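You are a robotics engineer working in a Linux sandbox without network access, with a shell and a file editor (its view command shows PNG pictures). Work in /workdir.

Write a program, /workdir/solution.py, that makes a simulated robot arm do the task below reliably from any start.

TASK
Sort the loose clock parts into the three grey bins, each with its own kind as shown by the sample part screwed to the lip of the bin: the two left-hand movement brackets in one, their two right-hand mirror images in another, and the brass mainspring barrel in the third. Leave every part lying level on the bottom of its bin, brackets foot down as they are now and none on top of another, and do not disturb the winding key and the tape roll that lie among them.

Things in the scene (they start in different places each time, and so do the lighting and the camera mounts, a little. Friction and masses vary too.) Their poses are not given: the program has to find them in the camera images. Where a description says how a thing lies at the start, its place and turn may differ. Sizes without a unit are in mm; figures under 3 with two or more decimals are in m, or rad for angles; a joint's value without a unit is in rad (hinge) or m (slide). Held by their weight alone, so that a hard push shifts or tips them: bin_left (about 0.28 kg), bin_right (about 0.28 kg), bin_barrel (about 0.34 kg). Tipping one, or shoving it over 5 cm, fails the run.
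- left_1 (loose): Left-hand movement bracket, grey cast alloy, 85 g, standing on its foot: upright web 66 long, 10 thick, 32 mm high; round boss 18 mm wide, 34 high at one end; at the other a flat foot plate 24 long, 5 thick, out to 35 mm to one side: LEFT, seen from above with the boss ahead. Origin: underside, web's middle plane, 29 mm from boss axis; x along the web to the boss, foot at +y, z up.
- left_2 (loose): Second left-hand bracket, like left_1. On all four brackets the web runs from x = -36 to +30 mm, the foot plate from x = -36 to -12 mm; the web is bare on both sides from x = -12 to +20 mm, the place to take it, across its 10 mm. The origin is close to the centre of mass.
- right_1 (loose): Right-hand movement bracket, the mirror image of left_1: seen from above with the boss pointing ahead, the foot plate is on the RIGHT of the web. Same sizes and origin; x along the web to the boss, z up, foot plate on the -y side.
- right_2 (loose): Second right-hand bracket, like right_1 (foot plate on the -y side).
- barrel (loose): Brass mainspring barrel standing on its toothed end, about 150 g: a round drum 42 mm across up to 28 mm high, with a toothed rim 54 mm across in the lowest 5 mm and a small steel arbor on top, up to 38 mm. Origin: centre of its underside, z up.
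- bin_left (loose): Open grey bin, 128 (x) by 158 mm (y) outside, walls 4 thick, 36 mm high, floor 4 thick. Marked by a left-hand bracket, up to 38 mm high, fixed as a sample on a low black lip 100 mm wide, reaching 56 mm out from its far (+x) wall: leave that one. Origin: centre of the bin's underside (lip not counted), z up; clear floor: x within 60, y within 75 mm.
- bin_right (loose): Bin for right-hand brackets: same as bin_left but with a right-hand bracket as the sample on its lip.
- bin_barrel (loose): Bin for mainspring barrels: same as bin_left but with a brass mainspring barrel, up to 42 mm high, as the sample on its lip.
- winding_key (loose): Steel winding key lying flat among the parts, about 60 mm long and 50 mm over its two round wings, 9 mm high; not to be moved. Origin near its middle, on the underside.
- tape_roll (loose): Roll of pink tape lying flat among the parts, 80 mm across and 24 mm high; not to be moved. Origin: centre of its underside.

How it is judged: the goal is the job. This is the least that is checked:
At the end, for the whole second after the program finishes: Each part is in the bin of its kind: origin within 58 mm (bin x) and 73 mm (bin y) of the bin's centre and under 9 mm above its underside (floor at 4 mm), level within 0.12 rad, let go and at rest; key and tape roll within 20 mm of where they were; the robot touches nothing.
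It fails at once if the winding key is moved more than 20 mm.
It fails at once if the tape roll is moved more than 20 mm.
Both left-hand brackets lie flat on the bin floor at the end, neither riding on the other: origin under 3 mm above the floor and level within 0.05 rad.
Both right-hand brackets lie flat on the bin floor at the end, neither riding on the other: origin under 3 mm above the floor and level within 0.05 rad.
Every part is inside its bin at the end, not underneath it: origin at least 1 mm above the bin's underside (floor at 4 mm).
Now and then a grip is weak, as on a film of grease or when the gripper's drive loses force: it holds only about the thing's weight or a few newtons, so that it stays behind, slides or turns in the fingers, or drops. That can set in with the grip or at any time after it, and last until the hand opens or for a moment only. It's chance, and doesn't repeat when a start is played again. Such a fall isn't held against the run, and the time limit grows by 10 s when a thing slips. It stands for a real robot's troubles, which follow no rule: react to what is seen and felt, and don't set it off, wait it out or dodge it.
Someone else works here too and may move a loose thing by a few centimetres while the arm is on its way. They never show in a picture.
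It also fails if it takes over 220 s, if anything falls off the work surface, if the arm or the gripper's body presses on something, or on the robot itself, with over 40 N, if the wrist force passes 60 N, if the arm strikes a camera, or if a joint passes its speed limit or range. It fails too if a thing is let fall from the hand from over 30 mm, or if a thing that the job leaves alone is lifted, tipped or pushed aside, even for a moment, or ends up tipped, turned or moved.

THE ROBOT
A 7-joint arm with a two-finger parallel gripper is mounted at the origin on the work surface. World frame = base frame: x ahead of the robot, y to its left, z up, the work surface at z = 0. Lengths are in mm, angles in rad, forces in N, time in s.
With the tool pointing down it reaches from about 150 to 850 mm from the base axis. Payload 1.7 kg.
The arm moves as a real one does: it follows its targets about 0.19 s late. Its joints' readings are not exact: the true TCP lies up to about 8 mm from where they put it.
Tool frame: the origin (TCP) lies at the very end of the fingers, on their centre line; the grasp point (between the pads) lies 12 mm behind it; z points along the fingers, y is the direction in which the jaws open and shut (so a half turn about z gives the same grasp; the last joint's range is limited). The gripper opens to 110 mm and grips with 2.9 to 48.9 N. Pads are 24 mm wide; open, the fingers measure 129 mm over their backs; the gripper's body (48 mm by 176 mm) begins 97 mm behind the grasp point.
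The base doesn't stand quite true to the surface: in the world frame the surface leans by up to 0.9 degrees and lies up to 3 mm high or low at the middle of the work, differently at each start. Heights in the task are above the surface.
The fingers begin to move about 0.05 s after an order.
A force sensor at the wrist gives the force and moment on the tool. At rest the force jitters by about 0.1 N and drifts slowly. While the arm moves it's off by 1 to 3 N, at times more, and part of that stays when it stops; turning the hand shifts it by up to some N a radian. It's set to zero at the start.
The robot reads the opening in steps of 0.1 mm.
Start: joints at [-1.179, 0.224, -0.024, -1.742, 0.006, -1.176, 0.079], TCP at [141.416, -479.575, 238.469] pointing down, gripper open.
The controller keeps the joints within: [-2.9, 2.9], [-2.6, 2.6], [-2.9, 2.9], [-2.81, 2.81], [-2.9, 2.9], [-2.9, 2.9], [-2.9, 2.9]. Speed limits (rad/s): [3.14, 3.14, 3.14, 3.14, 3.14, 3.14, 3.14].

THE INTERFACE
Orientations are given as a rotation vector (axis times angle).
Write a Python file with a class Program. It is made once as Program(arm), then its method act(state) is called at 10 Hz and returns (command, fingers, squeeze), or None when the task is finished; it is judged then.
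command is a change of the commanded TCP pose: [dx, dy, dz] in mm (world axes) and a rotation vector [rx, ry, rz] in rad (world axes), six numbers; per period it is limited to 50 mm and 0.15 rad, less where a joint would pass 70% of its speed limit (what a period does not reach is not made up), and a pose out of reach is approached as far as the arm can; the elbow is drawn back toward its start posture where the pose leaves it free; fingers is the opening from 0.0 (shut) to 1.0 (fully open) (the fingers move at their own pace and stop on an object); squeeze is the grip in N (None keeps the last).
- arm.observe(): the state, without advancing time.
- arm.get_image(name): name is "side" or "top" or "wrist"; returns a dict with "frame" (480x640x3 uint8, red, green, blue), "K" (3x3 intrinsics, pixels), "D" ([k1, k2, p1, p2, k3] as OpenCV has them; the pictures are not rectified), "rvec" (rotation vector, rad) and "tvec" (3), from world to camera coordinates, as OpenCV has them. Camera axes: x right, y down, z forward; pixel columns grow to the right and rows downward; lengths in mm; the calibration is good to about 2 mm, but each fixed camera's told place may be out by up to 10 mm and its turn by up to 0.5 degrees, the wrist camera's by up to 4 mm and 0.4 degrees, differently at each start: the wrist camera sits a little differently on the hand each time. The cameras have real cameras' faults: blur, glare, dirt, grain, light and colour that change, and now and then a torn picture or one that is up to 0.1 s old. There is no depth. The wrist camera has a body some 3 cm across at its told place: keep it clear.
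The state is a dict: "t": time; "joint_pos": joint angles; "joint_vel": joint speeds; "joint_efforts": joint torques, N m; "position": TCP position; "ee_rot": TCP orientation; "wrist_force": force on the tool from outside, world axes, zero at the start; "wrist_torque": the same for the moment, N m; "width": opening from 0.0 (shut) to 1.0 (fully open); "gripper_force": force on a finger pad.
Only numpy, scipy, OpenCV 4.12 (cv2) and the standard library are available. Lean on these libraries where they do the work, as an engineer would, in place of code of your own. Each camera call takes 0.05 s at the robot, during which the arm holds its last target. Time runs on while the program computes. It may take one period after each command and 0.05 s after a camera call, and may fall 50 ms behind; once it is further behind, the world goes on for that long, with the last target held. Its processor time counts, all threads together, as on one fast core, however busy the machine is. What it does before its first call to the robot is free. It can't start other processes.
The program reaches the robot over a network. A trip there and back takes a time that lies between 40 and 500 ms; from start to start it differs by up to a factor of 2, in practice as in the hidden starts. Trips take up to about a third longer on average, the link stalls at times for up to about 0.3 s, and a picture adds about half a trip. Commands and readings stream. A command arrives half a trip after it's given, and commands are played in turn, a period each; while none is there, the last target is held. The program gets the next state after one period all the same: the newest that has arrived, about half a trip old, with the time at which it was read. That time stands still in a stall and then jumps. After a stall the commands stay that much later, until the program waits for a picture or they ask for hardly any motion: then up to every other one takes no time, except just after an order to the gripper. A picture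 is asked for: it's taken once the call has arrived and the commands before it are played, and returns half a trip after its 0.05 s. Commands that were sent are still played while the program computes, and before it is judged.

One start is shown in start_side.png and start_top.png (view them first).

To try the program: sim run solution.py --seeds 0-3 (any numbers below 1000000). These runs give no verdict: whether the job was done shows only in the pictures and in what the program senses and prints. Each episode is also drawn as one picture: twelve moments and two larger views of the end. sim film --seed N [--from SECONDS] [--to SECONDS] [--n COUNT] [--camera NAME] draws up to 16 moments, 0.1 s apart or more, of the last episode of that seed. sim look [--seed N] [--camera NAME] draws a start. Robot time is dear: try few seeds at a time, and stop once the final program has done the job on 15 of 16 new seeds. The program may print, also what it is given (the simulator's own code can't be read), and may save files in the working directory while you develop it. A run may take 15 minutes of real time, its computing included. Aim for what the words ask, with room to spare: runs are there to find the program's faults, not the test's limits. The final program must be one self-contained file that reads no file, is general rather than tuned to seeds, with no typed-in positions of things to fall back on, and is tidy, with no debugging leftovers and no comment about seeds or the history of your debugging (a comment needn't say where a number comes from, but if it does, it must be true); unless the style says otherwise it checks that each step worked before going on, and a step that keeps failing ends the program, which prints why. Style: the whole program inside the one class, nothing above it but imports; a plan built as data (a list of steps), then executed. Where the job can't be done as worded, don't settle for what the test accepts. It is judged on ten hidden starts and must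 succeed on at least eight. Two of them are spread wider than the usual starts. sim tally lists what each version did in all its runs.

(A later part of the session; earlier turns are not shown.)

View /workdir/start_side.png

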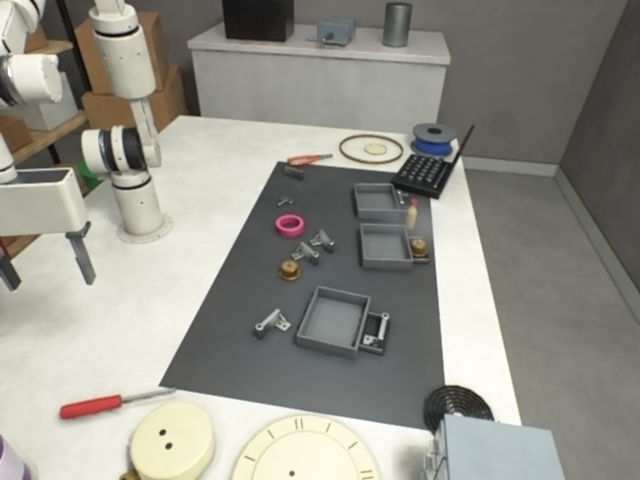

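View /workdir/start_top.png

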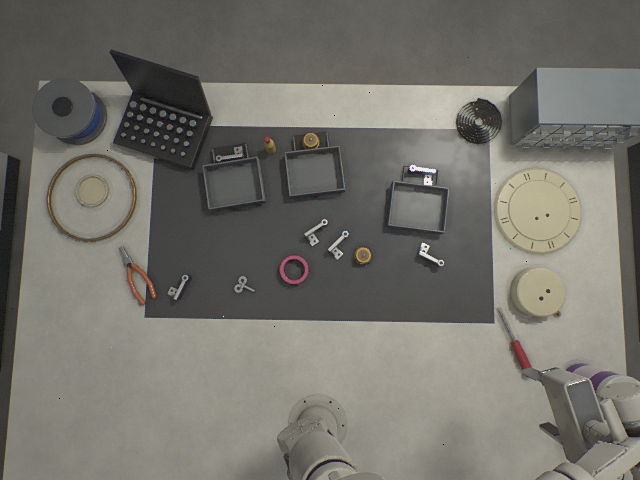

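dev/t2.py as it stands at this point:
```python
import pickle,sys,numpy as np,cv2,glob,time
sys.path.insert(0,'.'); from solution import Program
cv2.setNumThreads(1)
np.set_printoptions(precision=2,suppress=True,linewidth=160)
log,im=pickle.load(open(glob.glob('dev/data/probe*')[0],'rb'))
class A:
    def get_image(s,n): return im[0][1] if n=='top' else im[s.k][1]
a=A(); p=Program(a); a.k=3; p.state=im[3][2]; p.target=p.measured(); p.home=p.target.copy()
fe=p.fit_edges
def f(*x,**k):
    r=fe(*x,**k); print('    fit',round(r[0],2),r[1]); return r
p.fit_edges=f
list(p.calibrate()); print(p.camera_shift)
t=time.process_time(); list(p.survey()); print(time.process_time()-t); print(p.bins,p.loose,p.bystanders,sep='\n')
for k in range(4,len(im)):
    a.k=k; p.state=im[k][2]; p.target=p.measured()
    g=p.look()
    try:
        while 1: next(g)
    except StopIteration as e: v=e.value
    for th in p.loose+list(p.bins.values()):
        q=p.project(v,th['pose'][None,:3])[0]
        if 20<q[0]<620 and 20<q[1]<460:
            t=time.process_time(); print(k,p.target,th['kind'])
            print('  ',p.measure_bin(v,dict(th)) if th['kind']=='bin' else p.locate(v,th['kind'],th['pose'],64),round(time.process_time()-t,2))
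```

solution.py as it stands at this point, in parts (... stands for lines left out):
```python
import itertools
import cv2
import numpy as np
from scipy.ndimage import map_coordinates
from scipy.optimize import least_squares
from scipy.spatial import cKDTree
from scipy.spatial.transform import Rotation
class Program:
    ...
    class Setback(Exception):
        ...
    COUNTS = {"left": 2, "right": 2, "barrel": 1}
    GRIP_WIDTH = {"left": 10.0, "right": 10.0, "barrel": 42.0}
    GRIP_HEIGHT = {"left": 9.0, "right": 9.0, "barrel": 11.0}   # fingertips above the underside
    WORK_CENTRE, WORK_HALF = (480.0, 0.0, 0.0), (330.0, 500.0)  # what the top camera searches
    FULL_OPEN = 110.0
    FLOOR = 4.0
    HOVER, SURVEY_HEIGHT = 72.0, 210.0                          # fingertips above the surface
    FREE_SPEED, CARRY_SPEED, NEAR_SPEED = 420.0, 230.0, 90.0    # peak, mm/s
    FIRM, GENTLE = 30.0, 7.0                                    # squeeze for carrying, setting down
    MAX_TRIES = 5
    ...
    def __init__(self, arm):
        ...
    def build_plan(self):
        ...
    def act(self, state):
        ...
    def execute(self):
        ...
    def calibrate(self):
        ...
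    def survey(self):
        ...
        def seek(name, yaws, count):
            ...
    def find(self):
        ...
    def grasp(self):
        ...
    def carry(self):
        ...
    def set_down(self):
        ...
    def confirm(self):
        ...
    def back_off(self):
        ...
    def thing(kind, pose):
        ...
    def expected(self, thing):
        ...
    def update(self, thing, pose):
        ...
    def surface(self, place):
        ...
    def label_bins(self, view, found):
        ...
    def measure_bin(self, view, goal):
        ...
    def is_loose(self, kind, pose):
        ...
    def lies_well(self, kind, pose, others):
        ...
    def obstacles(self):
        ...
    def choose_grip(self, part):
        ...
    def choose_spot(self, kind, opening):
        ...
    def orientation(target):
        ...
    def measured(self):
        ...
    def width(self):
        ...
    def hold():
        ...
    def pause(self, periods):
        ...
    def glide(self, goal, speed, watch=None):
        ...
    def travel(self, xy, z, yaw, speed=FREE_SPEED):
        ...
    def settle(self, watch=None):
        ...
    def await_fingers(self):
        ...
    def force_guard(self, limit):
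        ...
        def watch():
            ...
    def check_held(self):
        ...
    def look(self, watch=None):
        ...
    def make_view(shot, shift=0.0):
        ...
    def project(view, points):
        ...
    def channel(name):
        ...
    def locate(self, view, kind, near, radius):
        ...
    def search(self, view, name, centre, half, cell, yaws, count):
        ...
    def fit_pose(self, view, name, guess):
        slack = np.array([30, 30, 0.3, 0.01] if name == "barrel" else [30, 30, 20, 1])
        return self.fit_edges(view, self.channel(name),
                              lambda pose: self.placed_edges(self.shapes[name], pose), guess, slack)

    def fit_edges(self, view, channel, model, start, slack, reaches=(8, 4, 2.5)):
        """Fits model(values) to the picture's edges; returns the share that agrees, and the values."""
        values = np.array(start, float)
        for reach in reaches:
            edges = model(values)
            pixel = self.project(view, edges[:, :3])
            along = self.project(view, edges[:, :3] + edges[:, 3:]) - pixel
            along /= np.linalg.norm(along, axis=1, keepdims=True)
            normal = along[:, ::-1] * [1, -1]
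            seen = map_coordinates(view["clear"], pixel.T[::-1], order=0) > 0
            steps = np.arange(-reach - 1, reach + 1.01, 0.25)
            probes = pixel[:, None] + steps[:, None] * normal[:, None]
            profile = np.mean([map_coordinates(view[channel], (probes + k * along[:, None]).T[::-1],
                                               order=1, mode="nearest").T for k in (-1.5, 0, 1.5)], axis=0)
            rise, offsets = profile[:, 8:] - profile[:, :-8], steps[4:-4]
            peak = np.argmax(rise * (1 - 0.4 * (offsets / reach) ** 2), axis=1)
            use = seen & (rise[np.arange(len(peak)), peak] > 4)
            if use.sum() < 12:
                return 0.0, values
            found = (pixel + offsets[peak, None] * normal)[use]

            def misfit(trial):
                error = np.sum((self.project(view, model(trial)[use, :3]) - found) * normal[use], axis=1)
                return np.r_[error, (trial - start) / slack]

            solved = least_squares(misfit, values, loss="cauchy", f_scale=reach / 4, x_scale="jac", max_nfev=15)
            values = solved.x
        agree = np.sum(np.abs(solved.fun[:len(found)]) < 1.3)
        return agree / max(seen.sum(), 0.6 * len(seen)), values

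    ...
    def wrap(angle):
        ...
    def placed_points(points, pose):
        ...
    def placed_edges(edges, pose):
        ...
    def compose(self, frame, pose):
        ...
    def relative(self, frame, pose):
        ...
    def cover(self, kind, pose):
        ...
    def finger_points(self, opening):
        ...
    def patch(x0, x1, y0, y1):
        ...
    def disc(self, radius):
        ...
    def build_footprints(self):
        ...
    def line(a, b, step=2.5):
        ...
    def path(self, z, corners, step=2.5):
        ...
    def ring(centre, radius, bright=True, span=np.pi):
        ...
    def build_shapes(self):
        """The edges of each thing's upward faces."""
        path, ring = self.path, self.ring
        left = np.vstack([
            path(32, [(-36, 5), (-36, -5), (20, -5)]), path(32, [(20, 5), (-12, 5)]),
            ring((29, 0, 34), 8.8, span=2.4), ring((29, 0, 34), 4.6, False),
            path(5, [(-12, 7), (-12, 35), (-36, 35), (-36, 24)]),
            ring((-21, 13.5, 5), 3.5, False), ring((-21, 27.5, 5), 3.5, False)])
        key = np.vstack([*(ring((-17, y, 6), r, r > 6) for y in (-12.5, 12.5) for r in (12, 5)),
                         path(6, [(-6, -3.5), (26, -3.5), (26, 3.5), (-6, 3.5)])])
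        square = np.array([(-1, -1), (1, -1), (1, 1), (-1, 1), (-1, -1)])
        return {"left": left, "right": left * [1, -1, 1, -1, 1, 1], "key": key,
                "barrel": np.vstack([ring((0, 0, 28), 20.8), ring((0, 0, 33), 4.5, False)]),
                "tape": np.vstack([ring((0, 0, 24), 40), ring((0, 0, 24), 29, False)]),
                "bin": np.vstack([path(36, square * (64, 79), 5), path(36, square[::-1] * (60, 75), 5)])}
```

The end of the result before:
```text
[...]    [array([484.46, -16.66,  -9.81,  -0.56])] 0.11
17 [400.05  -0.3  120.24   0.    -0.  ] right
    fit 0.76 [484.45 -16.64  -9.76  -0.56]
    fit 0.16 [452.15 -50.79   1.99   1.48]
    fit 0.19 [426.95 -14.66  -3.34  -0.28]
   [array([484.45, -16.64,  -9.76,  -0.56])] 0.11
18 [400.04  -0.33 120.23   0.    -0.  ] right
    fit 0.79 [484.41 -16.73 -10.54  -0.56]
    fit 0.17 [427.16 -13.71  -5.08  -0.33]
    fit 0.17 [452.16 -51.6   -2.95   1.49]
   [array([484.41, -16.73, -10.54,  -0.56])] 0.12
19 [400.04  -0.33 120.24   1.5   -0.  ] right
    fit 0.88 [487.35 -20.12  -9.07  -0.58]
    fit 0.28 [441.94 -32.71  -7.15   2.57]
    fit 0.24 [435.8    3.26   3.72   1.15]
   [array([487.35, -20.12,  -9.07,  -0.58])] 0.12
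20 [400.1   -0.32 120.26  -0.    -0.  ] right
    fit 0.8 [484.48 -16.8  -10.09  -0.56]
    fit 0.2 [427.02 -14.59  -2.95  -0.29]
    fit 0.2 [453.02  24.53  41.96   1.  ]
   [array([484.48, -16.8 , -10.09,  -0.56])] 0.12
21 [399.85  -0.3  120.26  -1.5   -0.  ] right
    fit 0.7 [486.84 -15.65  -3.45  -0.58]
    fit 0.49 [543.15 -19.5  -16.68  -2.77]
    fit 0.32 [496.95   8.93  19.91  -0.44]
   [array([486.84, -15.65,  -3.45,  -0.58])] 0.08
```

```bash
cd /workdir; cat > dev/t3.py <<'E'
exec(open('dev/t2.py').read().split("for k in range(4")[0])
out=[]
for k,kind,pose in [(10,'left',[384,-245,-5,-2.05]),(10,'left',[423,-173,-5,-.17]),(11,'left',[423,-173,-5,-.17]),(14,'right',[485,-16.5,-5,-.57]),(19,'right',[485,-18,-5,-.57]),(21,'right',[485,-16,-5,-.57]),(12,'right',[485,-17,-5,-.57]),(7,'right',[329.5,352,-5,3.14])]:
    v=p.make_view(im[k][1],p.camera_shift); q,ps=p.fit_pose(v,kind,np.array(pose,float))
    pts=p.project(v,p.placed_edges(p.shapes[kind],ps)[:,:3]); c=pts.mean(0)
    M=np.array([[2.2,0,240-2.2*c[0]],[0,2.2,240-2.2*c[1]]]); o=cv2.warpAffine(np.dstack([v['grey']]*3).astype('uint8'),M,(480,480),flags=cv2.INTER_CUBIC)
    for x in pts*2.2+M[:,2]: cv2.circle(o,tuple(np.round(x).astype(int)),1,(0,0,255),-1)
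    out.append(o)
cv2.imwrite('m.png',np.vstack([np.hstack(out[:4]),np.hstack(out[4:])]))
E
python3 dev/t3.py | tail -8
```

View /workdir/m.png

```text
    fit 0.79 [ 384.02 -244.87   -5.     -2.05]
    fit 0.74 [ 422.96 -169.49  -15.85   -0.19]
    fit 0.6 [ 423.26 -173.29   -4.21   -0.18]
    fit 0.8 [484.44 -16.75 -10.31  -0.56]
    fit 0.76 [486.67 -19.33  -5.8   -0.59]
    fit 0.69 [486.75 -15.67  -3.09  -0.58]
    fit 0.68 [485.1  -17.36  -3.13  -0.58]
    fit 0.68 [330.6  351.27  -4.71   3.13]
```

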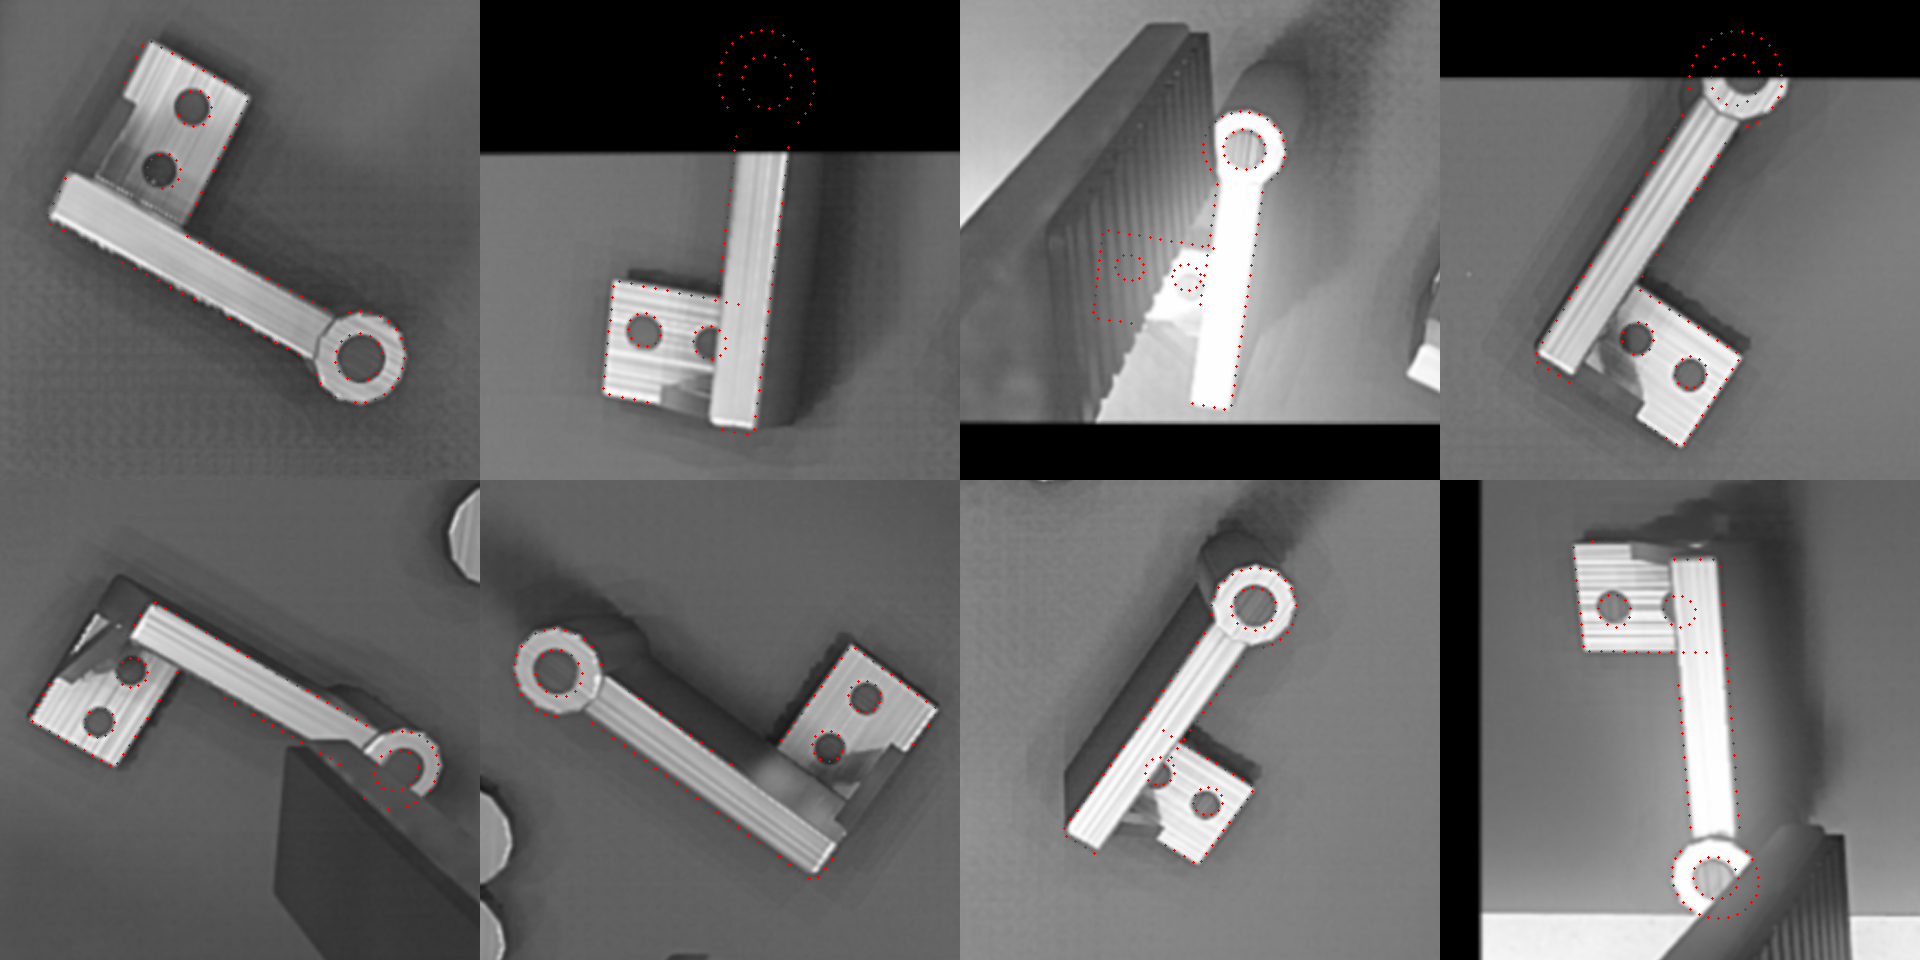

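```bash
cd /workdir; python3 - <<'E'
s=open('/workdir/solution.py').read()
s=s.replace("path(32, [(-36, 5), (-36, -5), (20, -5)]), path(32, [(20, 5), (-12, 5)])","path(32, [(-35.5, 4.4), (-35.5, -4.4), (20, -4.4)]), path(32, [(20, 4.4), (-12, 4.4)])")
s=s.replace("path(5, [(-12, 7), (-12, 35), (-36, 35), (-36, 24)])","path(5, [(-12.3, 10), (-12.3, 34.7), (-35.7, 34.7), (-35.7, 24)])")
s=s.replace("ring((-21, 13.5, 5), 3.5, False), ring((-21, 27.5, 5), 3.5, False)","ring((-21, 13, 5), 3.4, False), ring((-21, 27, 5), 3.4, False)")
s=s.replace("ring((0, 0, 28), 20.8)","ring((0, 0, 28), 20.6)")
a=s.index("            def misfit(trial)"); b=s.index("        return agree")
s=s[:a]+'''            def error(trial):
                return np.sum((self.project(view, model(trial)[use, :3]) - found) * normal[use], axis=1)

            def misfit(trial):
                return np.r_[reach / 4 * np.arctan(error(trial) * 4 / reach), (trial - start) / slack]

            values = least_squares(misfit, values, method="lm", x_scale="jac", max_nfev=80).x
        agree = np.sum(np.abs(error(values)) < 1.3)
'''+s[b:]
s=s.replace("[30, 30, 0.3, 0.01] if name == \"barrel\" else [30, 30, 20, 1]","[30, 30, 1, 0.01] if name == \"barrel\" else [30, 30, 10, 1]")
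open('/workdir/solution.py','w').write(s)
E
python3 dev/t2.py | grep -E "fit (0.[5-9]|1)" | uniq
cat > dev/wrap.txt <<'E'

Base = Program
import pickle, time, os
np.set_printoptions(precision=2, suppress=True, linewidth=200)
class Spy:
    def __init__(s, arm, p): s.arm=arm; s.p=p
    def get_image(s, n):
        im=s.arm.get_image(n); s.p.ims.append((n,im,dict(s.p.state),s.p.stepname,s.p.target.copy())); return im
class Program(Base):
    VERBOSE=False
    def __init__(s, arm):
        s.ims=[]; s.log=[]; s.lines=[]; s.stepname=''; s.tag=None
        super().__init__(Spy(arm,s))
        for st in s.plan: st['do']=s.wrapstep(st['do'])
    def say(s,*a):
        l=f"{s.state['t']:.1f} "+' '.join(str(x) for x in a); s.lines.append(l)
        if s.VERBOSE: print(l)
    def wrapstep(s,f):
        def g():
            s.stepname=f.__name__; s.say('STEP',f.__name__,s.part and s.part['kind'],'w=%.1f'%s.width(),s.target)
            try: yield from f()
            except s.Setback as e:
                s.say('SETBACK',e); raise
        g.__name__=f.__name__; return g
    def fit_edges(s,*a,**k):
        r=super().fit_edges(*a,**k)
        if r[0]>.35: s.say('   fit',len(s.ims)-1,len(a[2](r[1])),round(r[0],2),r[1])
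        return r
    def update(s,th,pose):
        d=pose-s.expected(th)
        if np.linalg.norm(d[:2])>14 and s.biases: print(f"{s.state['t']:.1f} moved?",th['kind'],th['rough'],d)
        super().update(th,pose)
    def dump(s):
        pickle.dump(dict(log=s.log,ims=s.ims,lines=s.lines,shift=s.camera_shift,bins=s.bins),open(f'/workdir/dev/data/{s.tag}.pkl','wb'))
    def act(s,st):
        if s.tag is None: s.tag='r%07d'%(int(time.time()*100)%10**7); print('tag',s.tag)
        try: r=super().act(st)
        except Exception: s.dump(); raise
        s.log.append((dict(st),s.target.copy(),s.opening,s.squeeze,s.stepname))
        if r is None: print({k:np.array(v).round(1).tolist() for k,v in s.stowed.items()})
        if r is None or len(s.log)%100==0: s.dump()
        return r
E
cat > dev/run.sh <<'E'
cd /workdir; cat solution.py dev/wrap.txt $2 > dev/devsol.py; sim run dev/devsol.py --seeds $1
E
sed 's/XX//' /dev/null; echo "Program.VERBOSE=True" > dev/verb.txt; bash dev/run.sh 1 dev/verb.txt
```

```text
    fit 0.97 [2.65 2.92 1.79]
    fit 0.96 [ 383.74 -243.97   -4.2    -2.06]
    fit 0.93 [ 423.42 -172.96   -1.76   -0.18]
    fit 0.92 [ 423.48 -173.01   -1.58   -0.18]
    fit 0.95 [ 424.06 -173.51   -4.17   -0.16]
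    fit 0.96 [484.66 -15.96  -3.7   -0.58]
    fit 0.95 [409.58 159.47  -0.91  -0.  ]
    fit 1.0 [330.3  351.04  -3.56  -3.14]
    fit 0.99 [410.63 159.41  -0.91   0.  ]
    fit 0.88 [330.68 351.25  -4.13   3.14]
    fit 0.92 [410.85 158.87  -1.91   0.  ]
    fit 0.92 [410.42 158.57  -1.59  -0.  ]
    fit 0.8 [ 423.85 -175.38   -7.02   -0.17]
    fit 0.89 [ 384.12 -245.02   -4.98   -2.06]
    fit 0.85 [ 422.99 -172.33   -6.76   -0.19]
    fit 0.86 [ 422.97 -172.32   -6.77   -0.19]
    fit 0.81 [ 383.5  -245.21   -3.2    -2.07]
    fit 0.77 [ 425.57 -174.72    1.06   -0.17]
    fit 0.77 [ 425.62 -174.76    1.22   -0.17]
    fit 0.76 [ 571.87 -307.81   -2.91    0.17]
    fit 0.81 [486.3  -16.85  -0.3   -0.58]
    fit 0.98 [411.8  158.44  -0.65  -0.  ]
    fit 0.88 [583.74 312.48  -5.41   0.01]
    fit 0.85 [485.09 -16.7   -2.62  -0.58]
    fit 0.83 [485.07 -16.68  -2.77  -0.58]
    fit 0.83 [485.08 -16.68  -2.75  -0.58]
    fit 0.85 [485.09 -16.67  -2.54  -0.58]
    fit 0.89 [485.08 -16.63  -2.62  -0.58]
    fit 1.0 [486.   -18.03  -2.13  -0.59]
    fit 0.88 [485.15 -16.72  -2.06  -0.58]
    fit 0.82 [486.9  -15.92  -4.3   -0.58]
    fit 0.5 [542.27 -19.51 -14.4   -2.76]
seed 1: ran (72.8 s, 0.93 s of it while the program computed)
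  peaks (forces smoothed over 0.04 s; joint_speed as a share of its limit): {'wrist_N': 9.43, 'joint_speed': 0.51}
  printed:
    tag r1495696
    0.0 STEP calibrate None w=110.0 [ 141.35 -479.27  238.22   -1.28    0.  ]
    0.0    fit 0 66 0.97 [2.68 2.91 1.81]
    0.4 STEP survey None w=110.0 [ 141.35 -479.27  238.22   -1.28    0.  ]
    2.5 STEP find None w=110.0 [ 141.35 -479.27  238.22   -1.28    0.  ]
    5.1    fit 4 119 0.9 [ 386.49 -243.43   -4.03   -2.06]
    5.1    fit 4 119 0.8 [ 425.44 -173.25   -1.38   -0.17]
    5.1 STEP grasp left w=110.0 [ 382.   -226.     72.     -2.04    0.  ]
    7.7 STEP carry left w=9.8 [ 385.55 -245.19    4.97   -2.06    0.  ]
    12.2    fit 5 224 0.86 [ 571.47 -307.7    -5.26    0.18]
    12.2 STEP set_down left w=9.9 [ 572.49 -303.43   67.97    0.18    0.  ]
    15.4 STEP confirm left w=25.5 [ 579.61 -347.9     6.74    0.18    0.  ]
    17.4    fit 6 224 0.86 [ 571.46 -307.31   -3.75    0.18]
    17.4    fit 6 119 0.76 [ 577.48 -347.78   -1.41    0.19]
    17.4    fit 6 119 0.43 [ 600.87 -316.96  -13.39   -1.43]
    17.4 STEP find left w=110.0 [ 571.47 -307.7    76.74    0.18    0.  ]
    19.4    fit 7 119 0.8 [ 424.25 -174.02   -2.1    -0.17]
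    19.4    fit 7 119 0.35 [ 478.21 -189.25  -13.67    2.79]
    19.4 STEP grasp left w=110.0 [ 423.98 -175.56   67.78   -0.14    0.  ]
    22.0 STEP carry left w=9.8 [ 426.22 -174.36    6.9    -0.17    0.  ]
    25.2    fit 8 224 0.84 [ 571.59 -307.87   -4.88    0.18]
    25.2 STEP set_down left w=9.8 [ 571.46 -307.31   68.25    0.18    0.  ]
    28.1 STEP confirm left w=25.6 [ 567.49 -279.14    7.12    0.18    0.  ]
    30.1    fit 9 224 0.86 [ 571.5  -307.13   -3.38    0.18]
    30.1    fit 9 119 0.77 [ 565.31 -279.87   -0.24    0.18]
    30.1    fit 9 119 0.76 [ 577.42 -347.95   -1.95    0.19]
    30.1 STEP find left w=110.0 [ 571.59 -307.87   77.12    0.18    0.  ]
    32.3    fit 10 119 0.74 [485.63 -16.96  -2.54  -0.58]
    32.3 STEP grasp right w=110.0 [484.25 -16.02  71.04  -0.54   0.  ]
    34.9 STEP carry right w=9.8 [487.3  -18.06   6.46  -0.58   0.  ]
    38.1    fit 11 224 0.93 [693.26  31.82  -6.95  -0.04]
    38.1 STEP set_down right w=9.8 [688.37  33.51  68.89  -0.03   0.  ]
    41.2 STEP confirm right w=25.5 [693.09   2.8    5.05  -0.04   0.  ]
    43.2    fit 12 224 0.85 [693.25  31.52  -6.03  -0.04]
    43.2    fit 12 119 0.8 [691.15   2.51  -3.18  -0.05]
    43.2    fit 12 119 0.35 [745.27  72.43 -12.9   -0.5 ]
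    43.2 STEP find right w=110.0 [693.26  31.82  75.05  -0.04   0.  ]
    46.1    fit 13 119 0.85 [331.27 350.11  -4.68  -3.14]
    46.1    fit 13 119 0.38 [293.9  378.22 -10.53  -1.38]
    46.1 STEP grasp right w=110.0 [328.49 349.04  72.06  -0.     0.  ]
    48.7 STEP carry right w=9.8 [329.27 350.12   4.32  -0.     0.  ]
    53.8    fit 14 224 0.88 [693.35  31.78  -7.04  -0.04]
    53.8 STEP set_down right w=9.8 [693.25  31.52  65.97  -0.04   0.  ]
    56.8 STEP confirm right w=25.5 [693.49  60.79   4.96  -0.04   0.  ]
    58.7    fit 15 224 0.86 [693.29  31.49  -5.92  -0.04]
    58.7    fit 15 119 0.87 [696.22  60.75  -4.71   3.09]
    58.7    fit 15 119 0.77 [691.02   2.53  -3.1   -0.04]
    58.7    fit 15 119 0.47 [745.78  73.2   -7.17  -0.55]
    58.7 STEP find right w=110.0 [693.35  31.78  74.96  -0.04   0.  ]
    61.0    fit 16 79 0.89 [409.88 158.43  -4.36   0.  ]
    61.0 STEP grasp barrel w=110.0 [409.06 157.51  67.84  -0.13   0.  ]
    63.4 STEP carry barrel w=41.3 [409.88 158.43   6.64  -0.13   0.  ]
    66.8    fit 17 224 0.86 [584.27 312.13  -5.94   0.01]
    66.8 STEP set_down barrel w=41.3 [579.63 313.98  65.9    0.     0.  ]
    69.4 STEP confirm barrel w=57.5 [584.27 312.13   8.06   0.01   0.  ]
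    71.3    fit 18 224 0.85 [584.28 311.71  -4.54   0.01]
    71.3    fit 18 79 0.9 [585.18 311.88  -1.87   0.  ]
    71.3 s: all parts are in their bins
    {'left': [[-1.3, 27.9, -0.9, 0.0], [-1.3, -41.2, -2.6, 0.0]], 'right': [[1.7, 29.4, -2.8, 3.1], [-1.0, -29.0, -1.2, -0.0]], 'barrel': [[0.9, 0.2, -1.3, -0.0]]}
seed 1 drawn, picture: /workdir/pics/film_2_1.png
1 run
```

View /workdir/pics/film_2_1.png

```bash
cd /workdir; cat > dev/show.py <<'E'
import pickle,sys,numpy as np,cv2
d=pickle.load(open(f'dev/data/{sys.argv[1]}.pkl','rb'))
idx=[int(a) for a in sys.argv[2:]] or range(4,len(d['ims']))
sc=1 if len(idx)<=9 else .75; n=3 if len(idx)<=9 else 4
W=[]
for k in idx:
    o=d['ims'][k][1]['frame'][...,::-1].copy(); cv2.putText(o,f"{k} {d['ims'][k][3]} {d['ims'][k][2]['t']:.1f}",(5,25),0,.8,(0,255,0),2); W.append(cv2.resize(o,None,fx=sc,fy=sc,interpolation=cv2.INTER_AREA))
while len(W)%n: W.append(W[0]*0)
cv2.imwrite('m.png',np.vstack([np.hstack(W[k:k+n]) for k in range(0,len(W),n)]))
E
cat > dev/lg.py <<'E'
import pickle,sys,numpy as np
np.set_printoptions(precision=1,suppress=True,linewidth=200)
d=pickle.load(open(f'dev/data/{sys.argv[1]}.pkl','rb'))
if len(sys.argv)==2: print('\n'.join(d['lines']))
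else:
  for st,tg,o,sq,n in d['log']:
    if float(sys.argv[2])<=st['t']<=float(sys.argv[3]): print('%.2f'%st['t'],n,st['position'],tg[:3],'F',st['wrist_force'],'T',st['wrist_torque']*1000,'w %.1f o %.0f g %.1f sq %.0f'%(st['width']*110,o,st['gripper_force'],sq))
E
python3 dev/show.py r1495696; python3 dev/lg.py r1495696 6 9;  python3 dev/lg.py r1495696 13 16
```

View /workdir/m.png

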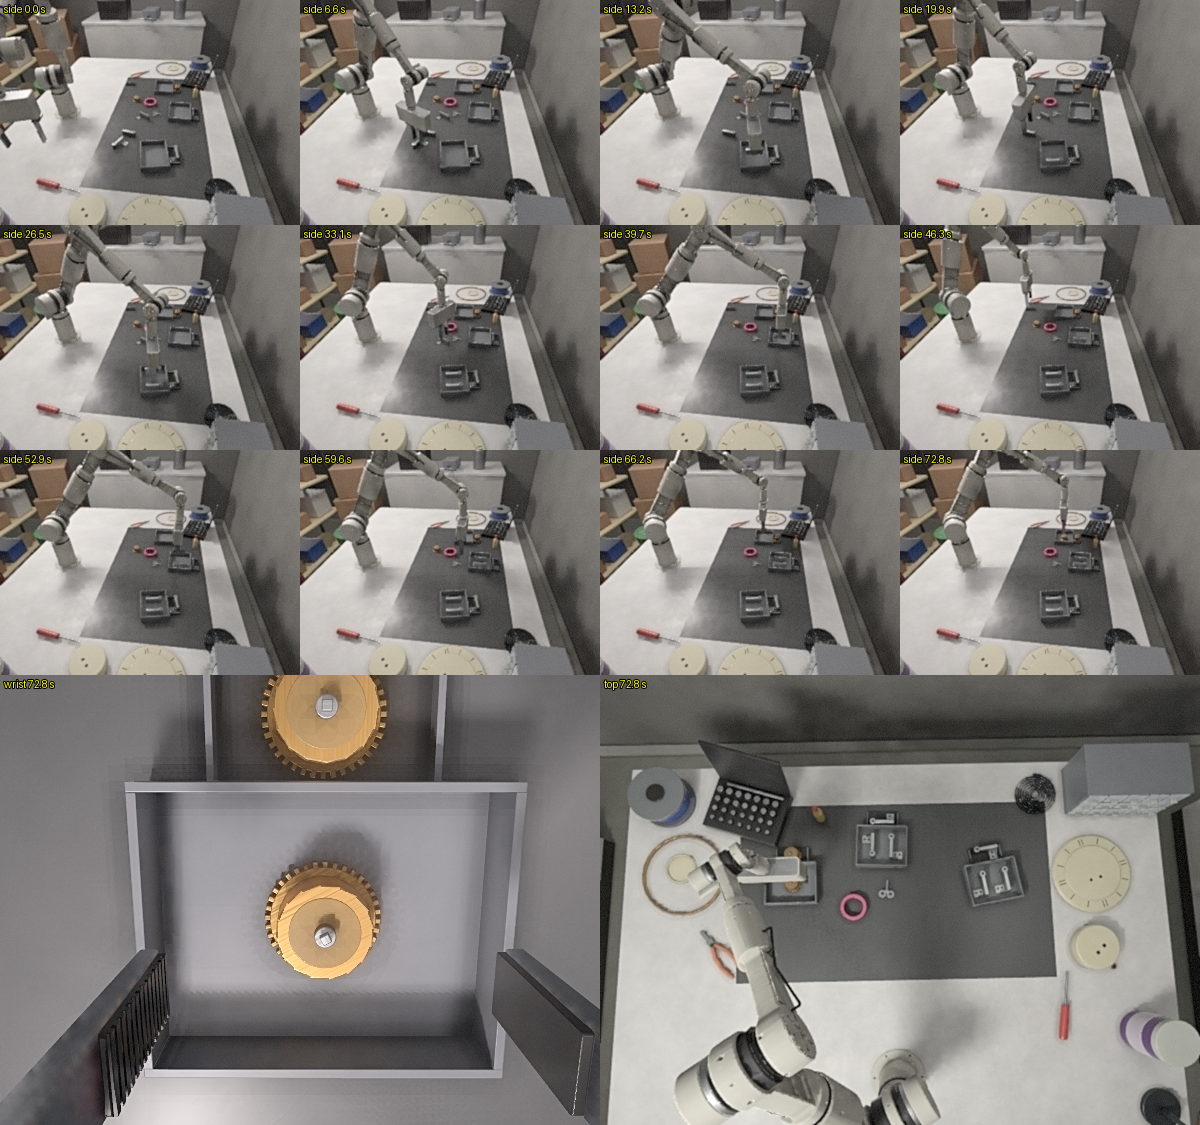

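```text
6.02 grasp [ 384.8 -240.9   48.7] [ 385.5 -245.2   40.1] F [-0.8  0.2 -0.2] T [-29.2   0.9 -32.9] w 36.2 o 36 g 0.0 sq 30
6.12 grasp [ 385.1 -243.4   44.9] [ 385.5 -245.2   35. ] F [-0.7  0.1 -0.2] T [-12.6   5.8  -7.8] w 36.0 o 36 g 0.0 sq 30
6.22 grasp [ 385.3 -244.7   43.1] [ 385.5 -245.2   27.6] F [-0.9  0.1  0.2] T [ -2.3   3.2 -13.9] w 36.0 o 36 g 0.0 sq 30
6.32 grasp [ 385.4 -245.5   42.6] [ 385.5 -245.2   19.4] F [-1.1 -0.1 -0.2] T [ 3.   8.6 -7.1] w 36.0 o 36 g 0.0 sq 30
6.42 grasp [ 385.4 -246.1   41.9] [ 385.5 -245.2   11.9] F [-1.  -0.   0.3] T [-6.5 14.1 -5. ] w 36.0 o 36 g 0.0 sq 30
6.52 grasp [ 386.3 -246.4   39.8] [ 385.5 -245.2    6.8] F [-1.  -0.3  0.3] T [-5.7 10.  -8.8] w 36.0 o 36 g 0.0 sq 30
6.62 grasp [ 386.9 -246.5   35. ] [ 385.5 -245.2    5. ] F [-0.8 -0.   0.1] T [-9.4 -7.2  1.5] w 36.0 o 36 g 0.0 sq 30
6.72 grasp [ 386.3 -246.    27.8] [ 385.5 -245.2    5. ] F [-1.4 -1.   0.5] T [ -1.8  -2.5 -28. ] w 36.0 o 36 g 0.0 sq 30
6.82 grasp [ 385.8 -245.6   20.1] [ 385.5 -245.2    5. ] F [-0.8 -0.  -0.8] T [14.8 23.4  5.6] w 36.0 o 36 g 0.0 sq 30
6.92 grasp [ 385.6 -245.5   13.3] [ 385.5 -245.2    5. ] F [-1.4  0.1 -0.4] T [-11.1  19.9 -19.2] w 36.0 o 36 g 0.0 sq 30
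7.02 grasp [ 385.4 -245.4    8.6] [ 385.5 -245.2    5. ] F [-0.7 -0.2 -0.1] T [-8.7  7.8 10.2] w 36.0 o 36 g 0.0 sq 30
7.12 grasp [ 385.5 -245.4    6.4] [ 385.5 -245.2    5. ] F [-1.2  0.1  0.2] T [-2.  11.8 -8.7] w 36.0 o 0 g 0.0 sq 30
7.22 grasp [ 385.7 -245.5    5.8] [ 385.5 -245.2    5. ] F [-0.8  0.1  0.1] T [-10.   16.    7.5] w 36.0 o 0 g 0.0 sq 30
7.32 grasp [ 385.7 -245.5    5.5] [ 385.5 -245.2    5. ] F [-0.9 -0.4  0.3] T [  9.   -5.7 -11.1] w 36.0 o 0 g 0.0 sq 30
7.42 grasp [ 385.6 -245.5    5.4] [ 385.5 -245.2    5. ] F [-1.  -0.4 -0. ] T [  1.2   9.1 -10.2] w 34.9 o 0 g 0.0 sq 30
7.52 grasp [ 385.4 -245.4    5.3] [ 385.5 -245.2    5. ] F [-1.  -0.3  0.2] T [ -1.9  -2.4 -10. ] w 22.4 o 0 g 0.0 sq 30
7.62 grasp [ 385.3 -245.3    5.2] [ 385.5 -245.2    5. ] F [-0.8 -0.   1.4] T [ 16.1 -14.7 -15.6] w 9.8 o 0 g 30.0 sq 30
7.72 carry [ 385.3 -245.3    5.2] [ 385.5 -245.2    7.4] F [-0.6 -0.2  1.6] T [ -3.3 -25.2 -23.7] w 9.8 o 0 g 30.0 sq 30
7.82 carry [ 385.3 -245.3    5.2] [ 385.5 -245.2   14.2] F [-1.2 -0.   1.9] T [53.7 75.7 11.1] w 9.9 o 0 g 14.4 sq 30
7.92 carry [ 385.3 -245.3    5.1] [ 385.5 -245.2   24.4] F [-1.4 -0.   1.2] T [70.1 92.6 -5.2] w 9.9 o 0 g 11.4 sq 30
8.02 carry [ 385.4 -245.4    5.1] [ 385.5 -245.2   36.5] F [-1.2 -0.1  0.5] T [20.6 65.1 -6.4] w 9.9 o 0 g 11.4 sq 30
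8.12 carry [ 385.3 -245.3    5.3] [ 385.5 -245.2   48.5] F [-0.9 -0.2 -1. ] T [-2.   9.6 -2. ] w 9.9 o 0 g 11.4 sq 30
8.22 carry [ 384.8 -245.     7.7] [ 385.5 -245.2   58.7] F [-0.8  0.3 -2. ] T [  6.1  18.8 -13.4] w 9.9 o 0 g 11.4 sq 30
8.32 carry [ 384.9 -245.2   14.3] [ 385.5 -245.2   65.6] F [-1.3 -0.4 -1.5] T [ -4.4  16.6 -10.3] w 9.9 o 0 g 11.4 sq 30
8.42 carry [ 385.4 -245.4   24.1] [ 385.5 -245.2   68. ] F [-0.7 -0.2 -0.6] T [-18.2   3.2 -13.4] w 9.9 o 0 g 11.4 sq 30
8.52 carry [ 385.8 -245.6   35.5] [ 386.1 -245.4   68. ] F [-1.3 -0.  -1. ] T [-10.2   7.2  -0.6] w 9.9 o 0 g 11.4 sq 30
8.62 carry [ 386.  -245.7   46.9] [ 387.9 -245.9   68. ] F [-0.7  0.3 -1.5] T [-10.9   4.5  -1.9] w 9.9 o 0 g 11.4 sq 30
8.71 carry [ 386.2 -245.6   55.8] [ 390.8 -246.8   68. ] F [-0.8 -0.4 -1.1] T [ 13.6  30.7 -10.3] w 9.9 o 0 g 11.4 sq 30
8.82 carry [ 386.2 -245.6   63.1] [ 394.8 -248.1   68. ] F [-0.9 -0.6 -0.6] T [  0.6  12.2 -21.5] w 9.9 o 0 g 11.4 sq 30
8.92 carry [ 386.1 -245.5   66.3] [ 399.9 -249.7   68. ] F [-1.3  0.1 -1. ] T [1.5 9.6 2.7] w 9.9 o 0 g 11.4 sq 30
13.02 set_down [ 576.9 -325.    68.2] [ 579.6 -347.9   65.7] F [ 0.1  1.2 -0.8] T [-2.7 18.  38.2] w 9.9 o 0 g 11.4 sq 30
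13.12 set_down [ 577.8 -333.2   68.1] [ 579.6 -347.9   59.4] F [ 0.4  2.1 -0.7] T [-6.9  2.6 24.6] w 9.9 o 0 g 11.4 sq 30
13.22 set_down [ 578.6 -340.2   68.1] [ 579.6 -347.9   50.9] F [ 1.   1.1 -0.4] T [-11.8  12.6  36.5] w 9.9 o 0 g 11.4 sq 30
13.32 set_down [ 579.1 -344.8   68. ] [ 579.6 -347.9   42.3] F [ 0.7  2.1 -0.9] T [ 2.  13.5 17.2] w 9.9 o 0 g 11.4 sq 30
13.42 set_down [ 579.  -347.8   67.3] [ 579.6 -347.9   36. ] F [ 0.3  1.2 -0.8] T [-17.7  -2.3  25.3] w 9.9 o 0 g 11.4 sq 30
13.52 set_down [ 578.8 -348.6   64.6] [ 579.6 -347.9   33.7] F [ 0.1  1.7 -0.7] T [ 2.5 27.2 34.2] w 9.9 o 0 g 11.4 sq 30
13.62 set_down [ 580.  -349.    59.4] [ 579.6 -347.9   33.1] F [ 0.2  1.3 -0.8] T [-6.8 -2.  25.8] w 9.9 o 0 g 11.4 sq 7
13.72 set_down [ 580.3 -348.8   51.7] [ 579.6 -347.9   31.2] F [-0.   1.3 -1.2] T [18.  19.9 29.2] w 9.9 o 0 g 11.4 sq 7
13.82 set_down [ 579.8 -348.2   43.7] [ 579.6 -347.9   28.2] F [ 0.8  1.  -1.7] T [ 2.4  4.8 28.3] w 9.9 o 0 g 11.4 sq 7
13.92 set_down [ 579.5 -348.    38. ] [ 579.6 -347.9   24.4] F [ 0.1  1.7 -1.1] T [-2.5 10.2 25. ] w 9.9 o 0 g 7.0 sq 7
14.02 set_down [ 579.6 -348.1   35.1] [ 579.6 -347.9   20.2] F [ 0.4  1.3 -1.3] T [-1.4 -8.6 49.3] w 9.9 o 0 g 7.0 sq 7
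14.12 set_down [ 579.7 -348.2   33.5] [ 579.6 -347.9   16.1] F [ 0.5  1.5 -1. ] T [11.8  8.6 36.5] w 9.9 o 0 g 7.0 sq 7
14.22 set_down [ 579.8 -348.3   31.5] [ 579.6 -347.9   12.3] F [ 0.4  1.4 -0.8] T [ 1.4  0.8 31.7] w 9.9 o 0 g 7.0 sq 7
14.32 set_down [ 580.  -348.4   28.6] [ 579.6 -347.9    9.3] F [ 0.1  1.6 -0.8] T [ 8.   7.9 34.7] w 9.9 o 0 g 7.0 sq 7
14.42 set_down [ 579.9 -348.3   24.8] [ 579.6 -347.9    7.4] F [ 0.   1.6 -1.2] T [-4.5  5.7 46.7] w 9.9 o 0 g 7.0 sq 7
14.51 set_down [ 579.7 -348.2   21. ] [ 579.6 -347.9    6.7] F [ 0.3  2.1 -1.3] T [11.8 -8.4 13.6] w 9.9 o 0 g 7.0 sq 7
14.62 set_down [ 579.7 -348.2   16.6] [ 579.6 -347.9    6.7] F [ 0.4  1.9 -1. ] T [ 1.   1.9 28.7] w 9.9 o 0 g 7.0 sq 7
14.72 set_down [ 579.6 -348.1   13. ] [ 579.6 -347.9    6.7] F [ 0.2  1.5 -0.8] T [ 7.5 -6.9 21.3] w 9.9 o 0 g 7.0 sq 7
14.82 set_down [ 579.6 -348.2   10.3] [ 579.6 -347.9    6.7] F [ 0.3  1.3 -1.1] T [10.1 -1.4 30. ] w 9.9 o 0 g 7.0 sq 7
14.92 set_down [ 579.6 -348.1    8.4] [ 579.6 -347.9    6.7] F [ 0.3  1.8 -1. ] T [ 7.6  9.7 15.9] w 9.9 o 26 g 7.0 sq 7
15.02 set_down [ 579.4 -348.1    7.4] [ 579.6 -347.9    6.7] F [ 0.3  1.1 -0.9] T [ 4.8 -8.5 13.3] w 9.9 o 26 g 7.0 sq 7
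15.12 set_down [ 579.1 -347.9    6.9] [ 579.6 -347.9    6.7] F [ 0.1  1.6 -0.9] T [ 0.9 18.1 22.4] w 9.9 o 26 g 7.0 sq 7
15.21 set_down [ 578.9 -347.7    6.7] [ 579.6 -347.9    6.7] F [ 0.   1.5 -0.2] T [ 6.8 15.6 12. ] w 10.1 o 26 g 0.0 sq 7
15.32 set_down [ 579.4 -348.1    7. ] [ 579.6 -347.9    6.7] F [ 0.4  1.7 -0.1] T [  9.6 -11.4  16.8] w 21.7 o 26 g 0.0 sq 7
15.42 confirm [ 579.6 -348.2    7.2] [ 579.6 -347.9   10.4] F [0.4 1.4 0.1] T [ 6.4  1.3 35.9] w 25.5 o 26 g 0.0 sq 7
15.52 confirm [ 579.6 -348.2    7.1] [ 579.6 -347.9   19.9] F [ 0.5  1.6 -0. ] T [ 3.5 -2.7 20.5] w 25.9 o 26 g 0.0 sq 7
15.61 confirm [ 579.7 -348.2    7. ] [ 579.6 -347.9   31.6] F [0.4 1.6 0.1] T [  2.3 -12.   20.8] w 26.0 o 26 g 0.0 sq 7
15.72 confirm [ 579.7 -348.2    7. ] [ 579.6 -347.9   41.1] F [ 0.5  1.6 -0.2] T [1.7 6.1 7.6] w 26.0 o 26 g 0.0 sq 7
15.82 confirm [ 579.8 -348.2    7.4] [ 579.6 -347.9   44.7] F [ 0.6  1.4 -0.5] T [-12.7   1.   17.9] w 26.0 o 26 g 0.0 sq 7
15.92 confirm [ 579.1 -347.8   10.6] [ 578.8 -344.1   47.8] F [ 0.5  1.8 -0.7] T [14.   8.9 27.1] w 26.0 o 110 g 0.0 sq 7
```

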